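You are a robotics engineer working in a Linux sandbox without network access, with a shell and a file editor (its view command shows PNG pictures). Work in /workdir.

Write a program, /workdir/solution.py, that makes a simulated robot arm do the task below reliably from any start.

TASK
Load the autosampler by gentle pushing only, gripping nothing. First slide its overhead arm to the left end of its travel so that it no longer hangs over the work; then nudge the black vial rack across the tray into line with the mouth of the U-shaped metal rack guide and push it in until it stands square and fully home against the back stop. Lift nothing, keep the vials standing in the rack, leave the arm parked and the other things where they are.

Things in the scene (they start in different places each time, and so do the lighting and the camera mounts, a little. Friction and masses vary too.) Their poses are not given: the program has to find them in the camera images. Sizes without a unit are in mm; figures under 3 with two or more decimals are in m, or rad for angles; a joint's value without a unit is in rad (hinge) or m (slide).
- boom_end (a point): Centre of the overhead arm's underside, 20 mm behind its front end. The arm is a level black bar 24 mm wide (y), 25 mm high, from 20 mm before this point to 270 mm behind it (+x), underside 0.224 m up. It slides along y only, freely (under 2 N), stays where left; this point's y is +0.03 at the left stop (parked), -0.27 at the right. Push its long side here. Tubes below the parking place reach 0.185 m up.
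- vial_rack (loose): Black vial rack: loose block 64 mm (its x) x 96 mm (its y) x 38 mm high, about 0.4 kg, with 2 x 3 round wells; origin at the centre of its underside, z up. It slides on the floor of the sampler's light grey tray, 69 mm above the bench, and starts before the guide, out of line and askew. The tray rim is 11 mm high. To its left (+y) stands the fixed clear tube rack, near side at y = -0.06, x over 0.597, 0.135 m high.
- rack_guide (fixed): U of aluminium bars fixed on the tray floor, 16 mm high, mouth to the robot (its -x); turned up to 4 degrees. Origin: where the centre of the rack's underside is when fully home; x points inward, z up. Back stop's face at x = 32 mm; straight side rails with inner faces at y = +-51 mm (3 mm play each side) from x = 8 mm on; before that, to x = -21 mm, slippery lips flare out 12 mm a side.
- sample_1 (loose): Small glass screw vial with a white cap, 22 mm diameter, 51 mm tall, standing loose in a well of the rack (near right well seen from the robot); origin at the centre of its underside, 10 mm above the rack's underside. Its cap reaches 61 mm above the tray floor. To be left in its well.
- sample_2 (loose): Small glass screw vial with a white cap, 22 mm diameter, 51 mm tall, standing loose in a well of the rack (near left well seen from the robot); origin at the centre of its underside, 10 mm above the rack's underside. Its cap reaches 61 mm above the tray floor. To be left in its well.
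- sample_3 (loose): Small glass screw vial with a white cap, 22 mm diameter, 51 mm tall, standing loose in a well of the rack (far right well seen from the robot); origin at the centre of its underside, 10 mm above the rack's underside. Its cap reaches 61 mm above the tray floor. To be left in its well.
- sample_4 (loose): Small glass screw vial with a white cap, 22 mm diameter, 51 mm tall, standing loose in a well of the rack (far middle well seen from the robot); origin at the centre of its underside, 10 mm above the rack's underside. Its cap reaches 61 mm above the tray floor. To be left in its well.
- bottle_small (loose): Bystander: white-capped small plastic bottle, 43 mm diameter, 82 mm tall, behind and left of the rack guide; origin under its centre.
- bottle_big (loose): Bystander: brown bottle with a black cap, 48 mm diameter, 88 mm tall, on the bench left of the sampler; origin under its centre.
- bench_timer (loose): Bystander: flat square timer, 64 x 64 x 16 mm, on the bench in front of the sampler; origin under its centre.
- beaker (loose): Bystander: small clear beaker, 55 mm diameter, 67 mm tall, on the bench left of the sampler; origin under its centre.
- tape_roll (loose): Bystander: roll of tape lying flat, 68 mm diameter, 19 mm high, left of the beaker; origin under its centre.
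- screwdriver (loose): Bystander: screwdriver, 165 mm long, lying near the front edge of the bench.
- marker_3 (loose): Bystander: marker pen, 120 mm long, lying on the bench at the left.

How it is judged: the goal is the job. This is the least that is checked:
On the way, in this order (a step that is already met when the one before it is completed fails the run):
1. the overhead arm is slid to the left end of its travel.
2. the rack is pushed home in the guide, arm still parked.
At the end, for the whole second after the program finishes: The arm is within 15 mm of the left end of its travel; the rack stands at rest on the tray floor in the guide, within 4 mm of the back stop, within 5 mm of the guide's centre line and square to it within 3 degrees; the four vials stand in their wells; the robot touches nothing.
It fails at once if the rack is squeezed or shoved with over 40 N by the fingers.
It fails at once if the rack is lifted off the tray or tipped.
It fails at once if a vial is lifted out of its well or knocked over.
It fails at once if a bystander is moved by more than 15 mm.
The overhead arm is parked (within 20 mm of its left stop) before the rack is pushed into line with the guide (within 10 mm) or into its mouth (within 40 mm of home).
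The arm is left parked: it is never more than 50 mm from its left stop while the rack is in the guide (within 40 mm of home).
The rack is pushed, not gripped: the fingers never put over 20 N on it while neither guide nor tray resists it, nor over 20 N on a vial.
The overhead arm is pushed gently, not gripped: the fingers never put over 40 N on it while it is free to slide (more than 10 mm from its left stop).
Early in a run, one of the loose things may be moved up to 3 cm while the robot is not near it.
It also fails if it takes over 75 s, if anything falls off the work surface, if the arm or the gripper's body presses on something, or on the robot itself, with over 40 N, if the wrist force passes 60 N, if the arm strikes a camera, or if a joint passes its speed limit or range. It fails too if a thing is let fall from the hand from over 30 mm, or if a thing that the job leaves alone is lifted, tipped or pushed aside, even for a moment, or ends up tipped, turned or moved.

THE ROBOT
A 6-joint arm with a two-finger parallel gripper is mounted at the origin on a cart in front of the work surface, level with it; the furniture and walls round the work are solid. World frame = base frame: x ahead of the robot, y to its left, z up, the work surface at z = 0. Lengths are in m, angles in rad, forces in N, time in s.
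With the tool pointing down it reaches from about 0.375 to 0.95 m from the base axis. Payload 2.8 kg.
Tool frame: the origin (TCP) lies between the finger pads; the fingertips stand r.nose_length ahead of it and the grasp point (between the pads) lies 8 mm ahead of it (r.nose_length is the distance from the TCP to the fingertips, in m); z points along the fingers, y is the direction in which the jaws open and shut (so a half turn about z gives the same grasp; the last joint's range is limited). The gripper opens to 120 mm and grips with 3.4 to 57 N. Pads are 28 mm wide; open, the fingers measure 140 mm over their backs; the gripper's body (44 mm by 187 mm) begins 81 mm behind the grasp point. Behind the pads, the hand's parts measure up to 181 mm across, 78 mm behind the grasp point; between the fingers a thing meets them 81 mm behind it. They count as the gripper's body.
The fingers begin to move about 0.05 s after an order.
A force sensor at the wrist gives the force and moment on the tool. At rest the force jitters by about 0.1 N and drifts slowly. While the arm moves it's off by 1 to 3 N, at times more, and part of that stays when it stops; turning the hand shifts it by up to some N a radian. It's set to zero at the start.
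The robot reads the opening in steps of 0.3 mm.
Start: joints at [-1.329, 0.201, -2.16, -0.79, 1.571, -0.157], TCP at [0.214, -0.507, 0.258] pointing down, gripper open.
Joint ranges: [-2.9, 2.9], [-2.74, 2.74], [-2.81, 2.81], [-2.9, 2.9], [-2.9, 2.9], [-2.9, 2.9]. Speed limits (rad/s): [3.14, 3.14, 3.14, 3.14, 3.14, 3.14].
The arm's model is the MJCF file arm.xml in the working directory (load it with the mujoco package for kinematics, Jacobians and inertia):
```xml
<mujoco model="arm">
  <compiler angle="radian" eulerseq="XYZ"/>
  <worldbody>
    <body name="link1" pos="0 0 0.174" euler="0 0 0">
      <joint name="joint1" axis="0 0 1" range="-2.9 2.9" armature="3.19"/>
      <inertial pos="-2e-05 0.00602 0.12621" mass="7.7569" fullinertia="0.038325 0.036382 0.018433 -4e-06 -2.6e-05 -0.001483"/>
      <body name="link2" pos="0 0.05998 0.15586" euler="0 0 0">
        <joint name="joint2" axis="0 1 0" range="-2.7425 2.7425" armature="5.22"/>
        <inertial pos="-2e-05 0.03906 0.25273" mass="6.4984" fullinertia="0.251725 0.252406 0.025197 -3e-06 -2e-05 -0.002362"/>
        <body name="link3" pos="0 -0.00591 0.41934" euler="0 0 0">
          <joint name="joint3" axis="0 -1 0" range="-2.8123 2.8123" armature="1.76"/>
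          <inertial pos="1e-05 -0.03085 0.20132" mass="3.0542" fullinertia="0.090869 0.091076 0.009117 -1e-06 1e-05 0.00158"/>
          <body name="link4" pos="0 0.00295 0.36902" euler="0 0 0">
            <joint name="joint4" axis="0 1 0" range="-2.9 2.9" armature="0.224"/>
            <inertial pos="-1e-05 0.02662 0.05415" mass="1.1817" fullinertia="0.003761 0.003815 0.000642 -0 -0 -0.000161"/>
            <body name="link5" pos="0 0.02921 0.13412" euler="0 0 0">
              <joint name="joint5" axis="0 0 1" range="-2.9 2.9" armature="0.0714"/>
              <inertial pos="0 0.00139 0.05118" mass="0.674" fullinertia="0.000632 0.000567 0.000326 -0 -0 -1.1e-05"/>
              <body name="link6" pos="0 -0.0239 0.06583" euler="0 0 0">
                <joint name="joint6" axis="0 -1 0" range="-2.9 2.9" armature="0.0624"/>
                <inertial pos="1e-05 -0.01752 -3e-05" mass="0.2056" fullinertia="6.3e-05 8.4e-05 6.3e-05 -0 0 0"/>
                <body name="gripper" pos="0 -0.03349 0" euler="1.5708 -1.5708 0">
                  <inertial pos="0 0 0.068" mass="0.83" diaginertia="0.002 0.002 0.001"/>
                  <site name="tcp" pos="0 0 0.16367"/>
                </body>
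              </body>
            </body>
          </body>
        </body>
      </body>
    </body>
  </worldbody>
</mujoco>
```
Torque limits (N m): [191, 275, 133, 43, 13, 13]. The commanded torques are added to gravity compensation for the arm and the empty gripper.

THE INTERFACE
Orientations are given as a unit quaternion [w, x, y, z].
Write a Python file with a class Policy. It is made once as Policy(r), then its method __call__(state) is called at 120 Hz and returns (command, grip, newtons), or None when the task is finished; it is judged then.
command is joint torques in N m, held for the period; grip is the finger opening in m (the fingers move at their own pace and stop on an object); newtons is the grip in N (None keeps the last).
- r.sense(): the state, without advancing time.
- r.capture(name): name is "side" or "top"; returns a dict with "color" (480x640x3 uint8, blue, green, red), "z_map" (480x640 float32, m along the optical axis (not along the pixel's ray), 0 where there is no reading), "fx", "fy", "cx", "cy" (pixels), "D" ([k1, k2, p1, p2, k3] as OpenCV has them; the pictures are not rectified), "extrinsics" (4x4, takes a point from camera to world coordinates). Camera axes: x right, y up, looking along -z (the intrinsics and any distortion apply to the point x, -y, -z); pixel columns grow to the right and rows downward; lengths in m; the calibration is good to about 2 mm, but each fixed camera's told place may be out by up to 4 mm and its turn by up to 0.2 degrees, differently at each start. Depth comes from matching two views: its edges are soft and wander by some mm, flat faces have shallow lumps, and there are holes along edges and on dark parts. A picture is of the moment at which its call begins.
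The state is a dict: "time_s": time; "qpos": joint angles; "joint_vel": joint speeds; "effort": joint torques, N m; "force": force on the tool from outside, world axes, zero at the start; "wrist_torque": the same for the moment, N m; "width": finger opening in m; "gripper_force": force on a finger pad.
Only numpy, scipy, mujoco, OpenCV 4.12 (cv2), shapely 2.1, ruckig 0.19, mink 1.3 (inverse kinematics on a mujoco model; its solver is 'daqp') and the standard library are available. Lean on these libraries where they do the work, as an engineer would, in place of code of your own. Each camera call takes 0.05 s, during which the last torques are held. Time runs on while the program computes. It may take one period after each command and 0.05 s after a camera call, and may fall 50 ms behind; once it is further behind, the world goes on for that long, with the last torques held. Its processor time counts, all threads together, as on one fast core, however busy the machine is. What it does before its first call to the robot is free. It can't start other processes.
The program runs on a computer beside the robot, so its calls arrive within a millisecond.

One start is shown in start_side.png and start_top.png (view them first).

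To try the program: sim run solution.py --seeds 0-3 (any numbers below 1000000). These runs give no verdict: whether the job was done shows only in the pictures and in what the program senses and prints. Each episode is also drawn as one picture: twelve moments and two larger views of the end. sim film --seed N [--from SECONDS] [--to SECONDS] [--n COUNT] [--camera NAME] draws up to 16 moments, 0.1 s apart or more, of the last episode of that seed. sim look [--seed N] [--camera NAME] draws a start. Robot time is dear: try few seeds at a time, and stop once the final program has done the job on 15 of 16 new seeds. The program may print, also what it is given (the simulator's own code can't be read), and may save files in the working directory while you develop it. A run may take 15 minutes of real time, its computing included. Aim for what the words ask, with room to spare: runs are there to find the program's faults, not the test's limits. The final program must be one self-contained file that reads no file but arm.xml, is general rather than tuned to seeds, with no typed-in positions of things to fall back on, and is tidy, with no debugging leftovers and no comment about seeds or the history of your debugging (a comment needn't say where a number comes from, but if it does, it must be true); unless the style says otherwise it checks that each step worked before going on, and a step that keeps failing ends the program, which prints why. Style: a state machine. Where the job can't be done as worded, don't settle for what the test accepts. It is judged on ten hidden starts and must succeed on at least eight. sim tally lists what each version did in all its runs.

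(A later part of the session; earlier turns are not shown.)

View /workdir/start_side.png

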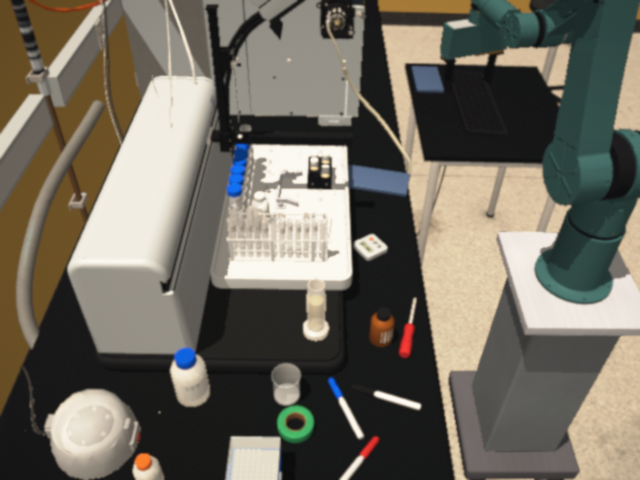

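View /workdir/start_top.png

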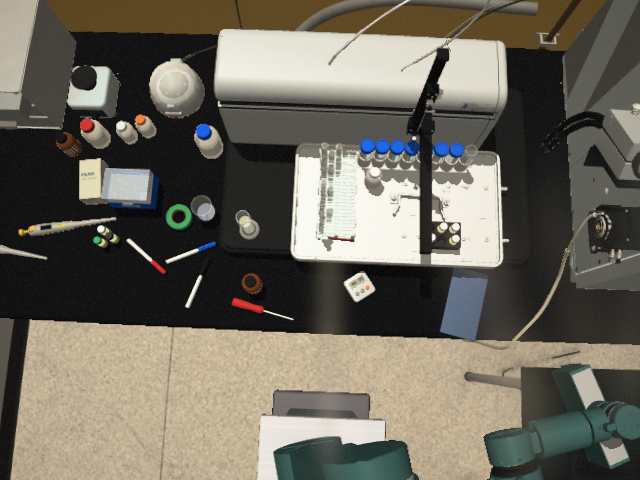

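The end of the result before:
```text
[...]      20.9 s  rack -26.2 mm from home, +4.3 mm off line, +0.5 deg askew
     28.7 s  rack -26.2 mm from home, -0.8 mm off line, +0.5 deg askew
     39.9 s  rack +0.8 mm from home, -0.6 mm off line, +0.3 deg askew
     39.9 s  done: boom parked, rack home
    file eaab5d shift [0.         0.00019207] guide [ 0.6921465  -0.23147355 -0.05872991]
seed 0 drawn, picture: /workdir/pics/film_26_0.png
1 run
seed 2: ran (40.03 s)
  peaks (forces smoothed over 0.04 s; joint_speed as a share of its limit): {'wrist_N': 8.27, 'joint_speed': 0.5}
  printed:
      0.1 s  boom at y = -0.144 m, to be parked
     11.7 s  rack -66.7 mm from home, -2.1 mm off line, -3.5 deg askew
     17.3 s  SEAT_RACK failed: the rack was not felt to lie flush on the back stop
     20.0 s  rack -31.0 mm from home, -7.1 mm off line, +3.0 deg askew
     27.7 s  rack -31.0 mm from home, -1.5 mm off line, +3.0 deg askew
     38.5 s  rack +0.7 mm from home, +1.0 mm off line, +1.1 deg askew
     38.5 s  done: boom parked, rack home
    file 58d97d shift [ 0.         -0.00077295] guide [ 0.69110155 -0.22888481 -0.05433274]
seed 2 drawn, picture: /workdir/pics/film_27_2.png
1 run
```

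```bash
cd /workdir; sed -n 1,65p solution.py; sed -n '/^class State/,$p' solution.py; sim run solution.py --seeds 100-107 | tee o1.txt
```

```text
"""Loads the autosampler by pushing: parks the boom, lines up the rack, seats it in the guide.

A state machine alternates between looking (top camera, hand withdrawn) and one
force-guarded push, so every push is checked before the next one is chosen:

    CHECK_BOOM -> PARK_BOOM  -> WITHDRAW -> CHECK_BOOM
               -> CHECK_RACK -> ALIGN_RACK or SEAT_RACK -> WITHDRAW -> CHECK_BOOM
                             -> DONE
"""
from collections import Counter
from enum import Enum, auto

import cv2
import mink
import mujoco
import numpy as np
import ruckig
from scipy import ndimage, optimize

# Lengths are in m, angles in rad, forces in N. A planar pose is (x, y, yaw).
DT = 1 / 120

# Dimensions of the sampler and the hand.
BOOM_UNDERSIDE, BOOM_TOP, BOOM_HALF_WIDTH = 0.224, 0.249, 0.012
BOOM_PUSH_POINT = 0.020                    # behind its front end
BOOM_LEFT_STOP, BOOM_RIGHT_STOP = 0.03, -0.27
TRAY_FLOOR = 0.069
TUBE_RACK_SIDE = -0.06
RACK_HALF = np.array([0.032, 0.048])
RACK_HEIGHT = 0.038
GUIDE_HEIGHT = 0.016
# Inner faces turned to the top camera: back stop, right rail, right lip.
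GUIDE_FACES = np.array([[0.032, 0.051], [0.032, -0.051], [0.008, -0.051], [-0.021, -0.063]])
FINGER_HALF_WIDTH, FINGER_THICKNESS = 0.014, 0.010

# Where the camera searches.
SEARCH_X = (0.47, 0.79)
SEARCH_Y = (-0.44, TUBE_RACK_SIDE)

# Motion.
LOOK_POSE = np.array([0.37, -0.38, 0.29, 0.0])     # clear of the top camera's view of the tray
ABOVE_BOOM, ABOVE_VIALS = 0.29, 0.155              # fingertip heights for travelling
BOOM_PUSH_HEIGHT = 0.212                           # between the tubes and the boom's underside
SIDE_PUSH_HEIGHT = TRAY_FLOOR + 0.022              # clears the guide
HOME_PUSH_HEIGHT = TRAY_FLOOR + 0.015              # clears the rim, below the top of the back stop
BOOM_OPENING, SIDE_OPENING, HOME_OPENING = 0.008, 0.026, 0.056
STANDOFF = 0.014                                   # gap left beside the rack when lowering
CENTRED_BY = -0.036                                # before the rack's corners can catch on the rail ends
STOP_ZONE = 0.012                                  # crept through, either side of an expected stop
TRAVEL_SPEED, LOWER_SPEED, BOOM_SPEED, RACK_SPEED, CREEP_SPEED = 0.35, 0.05, 0.10, 0.03, 0.012
TURN_SPEED, MAX_JOINT_SPEED, ACCELERATION, JERK = 1.2, 2.0, 0.8, 6.0
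GRIP_FORCE, BUMP_FORCE, PUSH_FORCE, STOP_FORCE = 10.0, 15.0, 8.0, 6.0
FLUSH_FORCE, FLUSH_TIME, FLUSH_TURN_SPEED = 7.0, 4.0, 0.03
FLUSH_RANGE = np.array([0.005, 0.003, 0.0, np.radians(3)])
FORCE_GAIN, TWIST_GAIN = 0.0004, 0.12              # m/s per N, rad/s per N m

# Acceptance.
IN_LINE = 0.003
IN_RAILS = -0.018                                  # from here on the rails hold the rack in line
HOME_LOW = np.array([-0.0025, -0.004, -np.radians(2.5)])
HOME_HIGH = np.array([0.005, 0.004, np.radians(2.5)])      # beyond the back stop is camera error only
BALANCED_TWIST = 0.035                             # N m
MAX_TRIES = 4
LAST_PUSH_TIME = 57.0

class State(Enum):
    CHECK_BOOM = auto()
    PARK_BOOM = auto()
    CHECK_RACK = auto()
    ALIGN_RACK = auto()
    SEAT_RACK = auto()
    WITHDRAW = auto()
    DONE = auto()
    FAILED = auto()


class StepFailed(Exception):
    """A step went wrong; the hand withdraws, and the scene is looked at afresh."""


class Policy:
    def __init__(self, r):
        self.robot = r
        self.arm = Arm(r.nose_length)
        self.handlers = {
            State.CHECK_BOOM: self.check_boom, State.PARK_BOOM: self.park_boom,
            State.CHECK_RACK: self.check_rack, State.ALIGN_RACK: self.align_rack,
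            State.SEAT_RACK: self.seat_rack, State.WITHDRAW: self.withdraw,
        }
        self.pushes = Counter()
        self.failures = Counter()
        self.boom = self.rack = self.guide = None    # as the camera sees them
        self.camera_shift = np.zeros(2)              # true position minus seen position
        self.boom_stop_felt = False
        self.seating_failed = False
        self.flush_yaw = None                        # heading of the back stop, found by touch
        self.clear_height = ABOVE_BOOM
        self.commands = self.run()

    def __call__(self, state):
        self.arm.update(state)
        return next(self.commands, None)

    def report(self, text):
        print(f"{self.arm.state['time_s']:5.1f} s  {text}")

    def run(self):
        state = State.CHECK_BOOM
        while state in self.handlers:
            try:
                state = yield from self.handlers[state]()
            except StepFailed as reason:
                self.report(f"{state.name} failed: {reason}")
                self.failures[state] += 1
                state = State.WITHDRAW if self.failures[state] < MAX_TRIES else State.FAILED
        if state is State.FAILED:
            self.report("giving up: the job is not done")
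            yield from self.lift()
        else:
            self.report("done: boom parked, rack home")
        yield from self.arm.wait(0.2)

    def attempt(self, push, reason):
        """Passes on to the state `push`, unless its tries or the time have run out."""
        self.report(reason)
        self.pushes[push] += 1
        if self.pushes[push] > MAX_TRIES:
            self.report(f"{push.name} has not worked in {MAX_TRIES} tries")
        elif self.arm.state["time_s"] > LAST_PUSH_TIME:
            self.report(f"no time left for {push.name}")
        else:
            return push
        return State.FAILED

    # -- looking

    def look(self):
        yield from self.arm.wait(0.15)
        return View(self.robot.capture("top"))

    def check_boom(self):
        view = yield from self.look()
        self.boom = find_boom(view)
        if self.boom is None:
            raise StepFailed("the boom is not in sight")
        if not self.boom_stop_felt or self.boom[1] < BOOM_LEFT_STOP - 0.012:
            return self.attempt(State.PARK_BOOM, f"boom at y = {self.boom[1]:+.3f} m, to be parked")
        # The boom on its stop is a landmark that takes out the camera's sideways error.
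        self.camera_shift[1] = BOOM_LEFT_STOP - boom_centre_line(view, self.boom)
        return State.CHECK_RACK

    def check_rack(self):
        view = yield from self.look()
        self.rack = find_rack(view)
        if self.rack is None:
            raise StepFailed("the rack is not in sight")
        if self.guide is None:
            yield from self.arm.wait(0.1)
            self.guide = find_guide(view, self.rack)
            if self.guide is None:
                raise StepFailed("the guide is not in sight")
        yield from self.arm.wait(0.1)
        error = relative_pose(self.guide, self.rack)
        if self.flush_yaw is not None:
            error[2] = self.rack[2] - self.flush_yaw
        where = (f"rack {1000 * error[0]:+.1f} mm from home, {1000 * error[1]:+.1f} mm off line, "
                 f"{np.degrees(error[2]):+.1f} deg askew")
        if self.flush_yaw is not None and (HOME_LOW < error).all() and (error < HOME_HIGH).all():
            self.report(where)
            return State.DONE
        self.flush_yaw = None
        if error[0] < IN_RAILS and (abs(error[1]) > IN_LINE or self.seating_failed):
            return self.attempt(State.ALIGN_RACK, where)
        return self.attempt(State.SEAT_RACK, where)

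    # -- pushing

    def park_boom(self):
        x, y = self.boom
        reach = BOOM_HALF_WIDTH + FINGER_HALF_WIDTH
        stop = BOOM_LEFT_STOP - reach

        def hand(hand_y):
            return np.array([x, hand_y, BOOM_PUSH_HEIGHT, 0.0])

        yield from self.approach(hand(y - reach - 0.022), BOOM_OPENING, ABOVE_BOOM)
        yield from self.arm.move(hand(min(y - reach + 0.006, stop - STOP_ZONE)), RACK_SPEED, PUSH_FORCE)
        felt = yield from self.push_to_stop([hand(stop - STOP_ZONE)], hand(stop + STOP_ZONE / 2), BOOM_SPEED)
        self.boom_stop_felt = felt and abs(stop - self.arm.pose[1]) < 0.005
        yield from self.arm.move(hand(self.arm.target[1] - 0.025), BOOM_SPEED)
        if not self.boom_stop_felt:
            raise StepFailed("the boom's left stop was not felt where it should be")
        return State.WITHDRAW

    def align_rack(self):
        """Pushes the rack's short side with two spread fingers, which also squares it."""
        x, y, yaw = relative_pose(self.guide, self.rack)
        self.seating_failed = False
        side = np.copysign(1.0, y)
        reach = RACK_HALF[1] + FINGER_HALF_WIDTH
        face_x = x - side * RACK_HALF[1] * np.sin(yaw)
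        skew = (SIDE_OPENING / 2 + FINGER_THICKNESS) * abs(np.sin(yaw))

        def hand(hand_y):
            return self.hand_pose([face_x, hand_y], SIDE_PUSH_HEIGHT, 0.0)

        start = hand(y + side * (reach + skew + STANDOFF))
        overlap = start[1] + FINGER_HALF_WIDTH + 0.005 - TUBE_RACK_SIDE
        if overlap > STANDOFF - 0.004:
            raise StepFailed("no room for the fingers between the rack and the tube rack")
        start[1] -= max(overlap, 0.0)
        yield from self.approach(start, SIDE_OPENING, ABOVE_VIALS)
        free = yield from self.arm.move(hand(side * reach), RACK_SPEED, PUSH_FORCE)
        yield from self.arm.wait(0.15)
        yield from self.back_off(start)
        if not free:
            raise StepFailed("the rack met something on its way into line")
        return State.WITHDRAW

    def seat_rack(self):
        """Pushes the rack's near side with two spread fingers until the back stop is felt."""
        x, y, yaw = relative_pose(self.guide, self.rack)
        reach = RACK_HALF[0] + FINGER_HALF_WIDTH
        face_y = y - RACK_HALF[0] * np.sin(yaw)
        skew = (HOME_OPENING / 2 + FINGER_THICKNESS) * abs(np.sin(yaw))

        def hand(hand_x, hand_y):
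            return self.hand_pose([hand_x - reach, hand_y], HOME_PUSH_HEIGHT, np.pi / 2)

        start = hand(x - skew - STANDOFF, face_y)
        yield from self.approach(start, HOME_OPENING, ABOVE_VIALS)
        free_force, free_twist = self.arm.force.copy(), self.arm.twist
        route = [hand(at, 0.0) for at in (CENTRED_BY, -STOP_ZONE) if at > x]
        if (yield from self.push_to_stop(route, hand(STOP_ZONE, 0.0), RACK_SPEED)):
            if (yield from self.press_flush(free_force, free_twist)):
                self.flush_yaw = self.arm.pose[3] - np.pi / 2
        yield from self.back_off(start)
        self.seating_failed = self.flush_yaw is None
        if self.seating_failed:
            raise StepFailed("the rack was not felt to lie flush on the back stop")
        return State.WITHDRAW

    def withdraw(self):
        yield from self.lift()
        yield from self.travel(np.array([*LOOK_POSE[:3], self.arm.target[3]]))
        return State.CHECK_BOOM

    # -- shared moves

    def hand_pose(self, point, height, yaw):
        """A hand pose in the world from a point and a heading in the guide's frame."""
        return np.array([*(to_world(self.guide, point) + self.camera_shift), height, self.guide[2] + yaw])

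    def travel(self, pose):
        if not (yield from self.arm.move(pose, TRAVEL_SPEED)):
            raise StepFailed("the hand met something on its way")

    def lift(self):
        pose = self.arm.target.copy()
        pose[2] = max(pose[2], self.clear_height)
        yield from self.arm.move(pose, TRAVEL_SPEED / 2, np.inf)

    def approach(self, pose, opening, clear_height):
        """Sets the jaws, travels to above `pose` and lowers the fingers to it."""
        self.arm.opening, self.clear_height = opening, clear_height
        yield from self.travel(np.array([*pose[:2], clear_height, pose[3]]))
        yield from self.arm.wait(0.1)
        if abs(self.arm.state["width"] - opening) > 0.003:
            raise StepFailed("the jaws did not reach their opening")
        if not (yield from self.arm.move(pose, LOWER_SPEED, PUSH_FORCE)):
            raise StepFailed("the fingers met something on their way down")

    def push_to_stop(self, route, beyond, speed):
        """Pushes along `route`, then creeps towards `beyond`; True if only the creep met a stop."""
        for pose in route:
            if not (yield from self.arm.move(pose, speed, PUSH_FORCE)):
                return False
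        return not (yield from self.arm.move(beyond, CREEP_SPEED, STOP_FORCE))

    def press_flush(self, free_force, free_twist):
        """Keeps a light push on the rack while the hand gives way to side force and twist.

        If only one corner is on the back stop, the finger on that side carries the
        load; the hand pivots about that finger until both carry the same. Returns
        whether they came to do so.
        """
        axes, start = rotation(self.guide[2]), self.arm.target.copy()
        lever = HOME_OPENING / 2 + FINGER_THICKNESS
        balanced_for = 0.0
        for _ in range(round(FLUSH_TIME / DT)):
            along_guide, across_guide = (self.arm.force - free_force)[:2] @ axes
            twist = self.arm.twist - free_twist
            balanced = abs(twist) < BALANCED_TWIST and -along_guide > FLUSH_FORCE / 2
            balanced_for = balanced_for + DT if balanced else 0.0
            if balanced_for > 0.3:
                return True
            turn = np.clip(TWIST_GAIN * twist, -FLUSH_TURN_SPEED, FLUSH_TURN_SPEED)
            slide = FORCE_GAIN * np.array([FLUSH_FORCE + along_guide, across_guide]) + [lever * abs(turn), 0.0]
            pose = self.arm.target + DT * np.array([*(axes @ slide), 0.0, turn])
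            yield self.arm.servo(np.clip(pose, start - FLUSH_RANGE, start + FLUSH_RANGE))
        return False

    def back_off(self, start):
        """Retraces the end of a push that began at `start`, so the fingers rise clear of the rack."""
        back = start - self.arm.target
        share = min(1.0, STANDOFF / max(np.linalg.norm(back[:3]), 1e-6))
        yield from self.arm.move(self.arm.target + share * back, LOWER_SPEED, np.inf)
seed 100: ran (33.27 s)
  peaks (forces smoothed over 0.04 s; joint_speed as a share of its limit): {'wrist_N': 10.94, 'joint_speed': 0.43}
  printed:
      0.1 s  boom at y = -0.233 m, to be parked
     12.4 s  rack -66.7 mm from home, -47.1 mm off line, +9.3 deg askew
     21.0 s  rack -58.9 mm from home, -0.2 mm off line, +0.2 deg askew
     31.8 s  rack +0.2 mm from home, -0.3 mm off line, +1.2 deg askew
     31.8 s  done: boom parked, rack home
seed 101: ran (32.89 s)
  peaks (forces smoothed over 0.04 s; joint_speed as a share of its limit): {'wrist_N': 8.77, 'joint_speed': 0.43}
  printed:
      0.1 s  boom at y = -0.223 m, to be parked
     12.4 s  rack -74.0 mm from home, +11.5 mm off line, -3.2 deg askew
     20.1 s  rack -71.4 mm from home, -0.6 mm off line, +0.4 deg askew
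     31.4 s  rack +0.8 mm from home, -0.9 mm off line, +0.8 deg askew
     31.4 s  done: boom parked, rack home
seed 102: ran (33.77 s)
  peaks (forces smoothed over 0.04 s; joint_speed as a share of its limit): {'wrist_N': 8.23, 'joint_speed': 0.43}
  printed:
      0.1 s  boom at y = -0.208 m, to be parked
     12.3 s  rack -65.0 mm from home, -59.9 mm off line, +3.5 deg askew
     21.2 s  rack -62.7 mm from home, -0.1 mm off line, +0.2 deg askew
     32.3 s  rack +0.0 mm from home, +0.0 mm off line, +1.0 deg askew
     32.3 s  done: boom parked, rack home
seed 103: ran (33.53 s)
  peaks (forces smoothed over 0.04 s; joint_speed as a share of its limit): {'wrist_N': 7.92, 'joint_speed': 0.43}
  printed:
      0.1 s  boom at y = -0.125 m, to be parked
     11.6 s  rack -69.6 mm from home, -71.1 mm off line, -0.2 deg askew
     20.8 s  rack -69.7 mm from home, +0.9 mm off line, +0.1 deg askew
     32.0 s  rack +0.7 mm from home, -0.2 mm off line, +0.4 deg askew
     32.0 s  done: boom parked, rack home
seed 104: ran (33.8 s)
  peaks (forces smoothed over 0.04 s; joint_speed as a share of its limit): {'wrist_N': 8.6, 'joint_speed': 0.43}
  printed:
      0.1 s  boom at y = -0.243 m, to be parked
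     12.5 s  rack -70.4 mm from home, -34.7 mm off line, +1.9 deg askew
     20.6 s  rack -69.4 mm from home, +1.2 mm off line, +0.7 deg askew
     32.3 s  rack +0.6 mm from home, +0.3 mm off line, +0.9 deg askew
     32.3 s  done: boom parked, rack home
seed 105: ran (35.34 s)
  peaks (forces smoothed over 0.04 s; joint_speed as a share of its limit): {'wrist_N': 8.41, 'joint_speed': 0.43}
  printed:
      0.1 s  boom at y = -0.145 m, to be parked
     11.7 s  rack -71.2 mm from home, -116.8 mm off line, +1.3 deg askew
     22.5 s  rack -69.8 mm from home, +0.2 mm off line, +0.1 deg askew
     33.8 s  rack +0.2 mm from home, -0.2 mm off line, +1.5 deg askew
     33.8 s  done: boom parked, rack home
seed 106: ran (33.42 s)
  peaks (forces smoothed over 0.04 s; joint_speed as a share of its limit): {'wrist_N': 8.67, 'joint_speed': 0.43}
  printed:
      0.1 s  boom at y = -0.115 m, to be parked
     11.5 s  rack -68.4 mm from home, -57.8 mm off line, -4.3 deg askew
     20.2 s  rack -73.1 mm from home, +0.7 mm off line, +0.6 deg askew
     31.9 s  rack +1.0 mm from home, -0.0 mm off line, +0.1 deg askew
     31.9 s  done: boom parked, rack home
seed 107: ran (35.23 s)
  peaks (forces smoothed over 0.04 s; joint_speed as a share of its limit): {'wrist_N': 6.88, 'joint_speed': 0.43}
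  printed:
      0.1 s  boom at y = -0.209 m, to be parked
     12.2 s  rack -72.3 mm from home, -93.5 mm off line, +6.2 deg askew
     22.3 s  rack -67.4 mm from home, -0.2 mm off line, +0.7 deg askew
     33.7 s  rack +0.7 mm from home, +0.6 mm off line, +0.1 deg askew
     33.7 s  done: boom parked, rack home
seed 100 drawn, picture: /workdir/pics/film_35_100.png
seed 101 drawn, picture: /workdir/pics/film_35_101.png
seed 102 drawn, picture: /workdir/pics/film_35_102.png
seed 103 drawn, picture: /workdir/pics/film_35_103.png
seed 104 drawn, picture: /workdir/pics/film_35_104.png
seed 105 drawn, picture: /workdir/pics/film_35_105.png
seed 106 drawn, picture: /workdir/pics/film_35_106.png
seed 107 drawn, picture: /workdir/pics/film_35_107.png
8 run
```

```bash
cd /workdir; sim run solution.py --seeds 108-115 | tee o2.txt | grep -v drawn; python - <<'E'
import cv2,glob,numpy as np
T=[]
for s in range(100,116):
    im=cv2.imread(glob.glob(f'pics/film_*_{s}.png')[0])[675:,:600]
    c=cv2.resize(im[95:290,265:490],None,fx=2.2,fy=2.2,interpolation=cv2.INTER_CUBIC);cv2.putText(c,str(s),(5,20),0,.7,(0,0,255),2);T.append(c)
cv2.imwrite('o.png',np.vstack([np.hstack(T[i:i+4]) for i in range(0,16,4)]))
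E
sim tally
```

View /workdir/o.png

```text
seed 108: ran (35.17 s)
  peaks (forces smoothed over 0.04 s; joint_speed as a share of its limit): {'wrist_N': 8.37, 'joint_speed': 0.43}
  printed:
      0.1 s  boom at y = -0.155 m, to be parked
     11.8 s  rack -70.9 mm from home, -107.6 mm off line, +6.8 deg askew
     22.3 s  rack -64.2 mm from home, -1.1 mm off line, +0.8 deg askew
     33.7 s  rack +0.7 mm from home, +0.3 mm off line, +1.8 deg askew
     33.7 s  done: boom parked, rack home
seed 109: ran (37.06 s)
  peaks (forces smoothed over 0.04 s; joint_speed as a share of its limit): {'wrist_N': 7.06, 'joint_speed': 0.43}
  printed:
      0.1 s  boom at y = -0.236 m, to be parked
     12.5 s  rack -67.2 mm from home, -108.0 mm off line, +0.2 deg askew
     22.9 s  rack -67.5 mm from home, -2.0 mm off line, +0.2 deg askew
     35.6 s  rack +1.1 mm from home, -0.5 mm off line, +1.1 deg askew
     35.6 s  done: boom parked, rack home
seed 110: ran (32.77 s)
  peaks (forces smoothed over 0.04 s; joint_speed as a share of its limit): {'wrist_N': 7.8, 'joint_speed': 0.43}
  printed:
      0.1 s  boom at y = -0.157 m, to be parked
     11.8 s  rack -73.9 mm from home, -5.7 mm off line, +2.9 deg askew
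     18.9 s  rack -71.8 mm from home, +0.2 mm off line, +2.4 deg askew
     31.3 s  rack +0.3 mm from home, -0.7 mm off line, +1.8 deg askew
     31.3 s  done: boom parked, rack home
seed 111: ran (34.67 s)
  peaks (forces smoothed over 0.04 s; joint_speed as a share of its limit): {'wrist_N': 7.57, 'joint_speed': 0.43}
  printed:
      0.1 s  boom at y = -0.240 m, to be parked
     12.5 s  rack -67.3 mm from home, -67.9 mm off line, +6.8 deg askew
     21.7 s  rack -61.7 mm from home, -0.3 mm off line, +0.2 deg askew
     33.2 s  rack -0.1 mm from home, -1.2 mm off line, +1.5 deg askew
     33.2 s  done: boom parked, rack home
seed 112: ran (33.67 s)
  peaks (forces smoothed over 0.04 s; joint_speed as a share of its limit): {'wrist_N': 7.54, 'joint_speed': 0.43}
  printed:
      0.1 s  boom at y = -0.124 m, to be parked
     11.6 s  rack -65.3 mm from home, -76.7 mm off line, +0.2 deg askew
     20.9 s  rack -65.5 mm from home, +0.0 mm off line, +0.4 deg askew
     32.2 s  rack +0.7 mm from home, +0.4 mm off line, +0.4 deg askew
     32.2 s  done: boom parked, rack home
seed 113: ran (31.43 s)
  peaks (forces smoothed over 0.04 s; joint_speed as a share of its limit): {'wrist_N': 9.19, 'joint_speed': 0.43}
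  printed:
      0.1 s  boom at y = -0.109 m, to be parked
     11.5 s  rack -70.3 mm from home, +8.5 mm off line, +4.1 deg askew
     19.0 s  rack -72.6 mm from home, -0.1 mm off line, +0.0 deg askew
     29.9 s  rack +0.4 mm from home, -0.7 mm off line, +1.0 deg askew
     29.9 s  done: boom parked, rack home
seed 114: ran (31.69 s)
  peaks (forces smoothed over 0.04 s; joint_speed as a share of its limit): {'wrist_N': 7.33, 'joint_speed': 0.43}
  printed:
      0.1 s  boom at y = -0.133 m, to be parked
     11.6 s  rack -70.5 mm from home, -3.7 mm off line, -1.1 deg askew
     18.6 s  rack -70.9 mm from home, -0.3 mm off line, -0.1 deg askew
     30.2 s  rack +0.8 mm from home, -0.4 mm off line, +0.2 deg askew
     30.2 s  done: boom parked, rack home
seed 115: ran (36.51 s)
  peaks (forces smoothed over 0.04 s; joint_speed as a share of its limit): {'wrist_N': 6.99, 'joint_speed': 0.43}
  printed:
      0.1 s  boom at y = -0.230 m, to be parked
     12.4 s  rack -76.8 mm from home, -97.8 mm off line, -2.4 deg askew
     22.5 s  rack -78.9 mm from home, -1.2 mm off line, -0.2 deg askew
     35.0 s  rack -0.4 mm from home, +0.1 mm off line, +0.9 deg askew
     35.0 s  done: boom parked, rack home
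8 run
version 1, cap.py: 4 runs, on seeds 0-3; peak wrist force 1 N, highest fall 0 mm, largest shift of a thing to be left alone 0 mm
version 2, t1.py: 1 runs, on seeds 0; peak wrist force 0 N, highest fall 0 mm, largest shift of a thing to be left alone 0 mm
version 3, t1.py: 1 runs, on seeds 0; peak wrist force 7 N, highest fall 0 mm, largest shift of a thing to be left alone 0 mm
version 4, t1.py: 7 runs, on seeds 1-7; peak wrist force 8 N, highest fall 0 mm, largest shift of a thing to be left alone 0 mm
version 5, dev.py: 3 runs, on seeds 0-2; peak wrist force 9 N, highest fall 0 mm, largest shift of a thing to be left alone 0 mm
version 6, dev.py: 3 runs, on seeds 2-4; peak wrist force 8 N, highest fall 0 mm, largest shift of a thing to be left alone 0 mm
version 7, dev.py: 4 runs, on seeds 5-8; peak wrist force 9 N, highest fall 0 mm, largest shift of a thing to be left alone 0 mm
version 8, inj1.py: 1 runs, on seeds 4; peak wrist force 18 N, highest fall 0 mm, largest shift of a thing to be left alone 0 mm
version 9, inj2.py: 1 runs, on seeds 0; peak wrist force 13 N, highest fall 0 mm, largest shift of a thing to be left alone 0 mm
version 10, inj2.py: 2 runs, on seeds 0,2; peak wrist force 16 N, highest fall 0 mm, largest shift of a thing to be left alone 0 mm
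version 11, solution.py as it stands: 16 runs, on seeds 100-115; peak wrist force 11 N, highest fall 0 mm, largest shift of a thing to be left alone 0 mm
```

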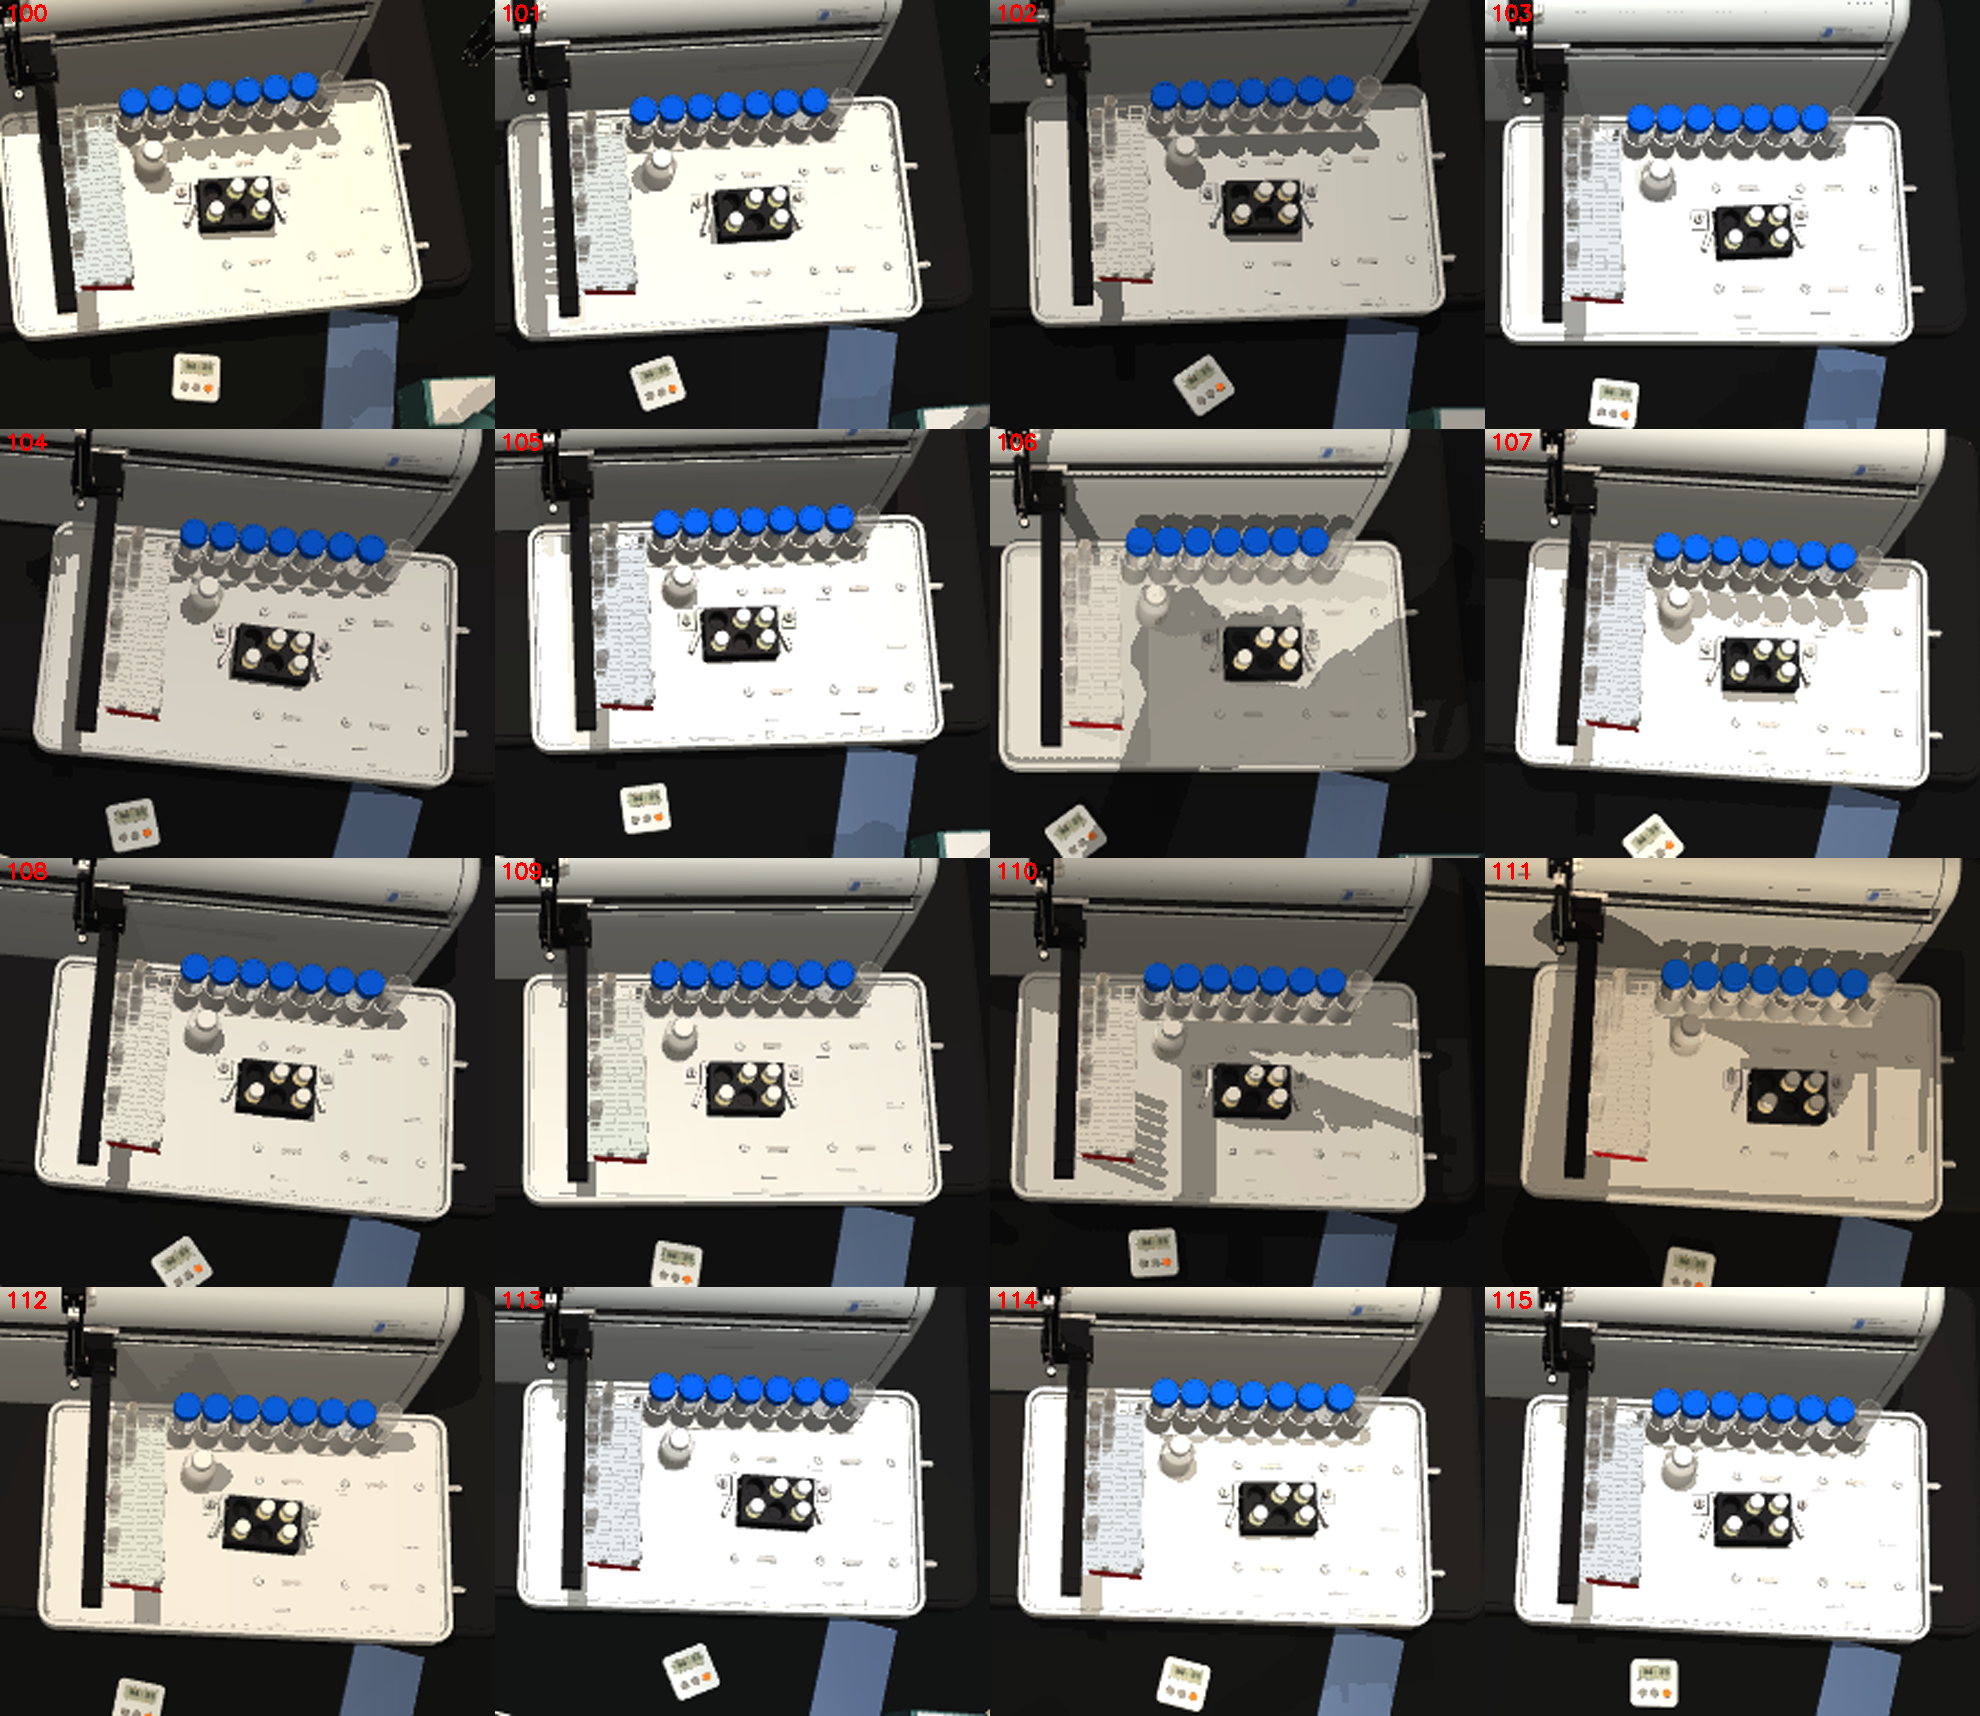

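```bash
cd /workdir; rm -rf data __pycache__ cap.py v.py o.py o2.py h.py t1.py loc.py pt.py ov.py lg.py mg.py dev*.py inj*.py *_part.py o.png top.png side.png o?.txt out.txt; ls
```

```text
arm.xml
pics
solution.py
start_side.png
start_top.png
```

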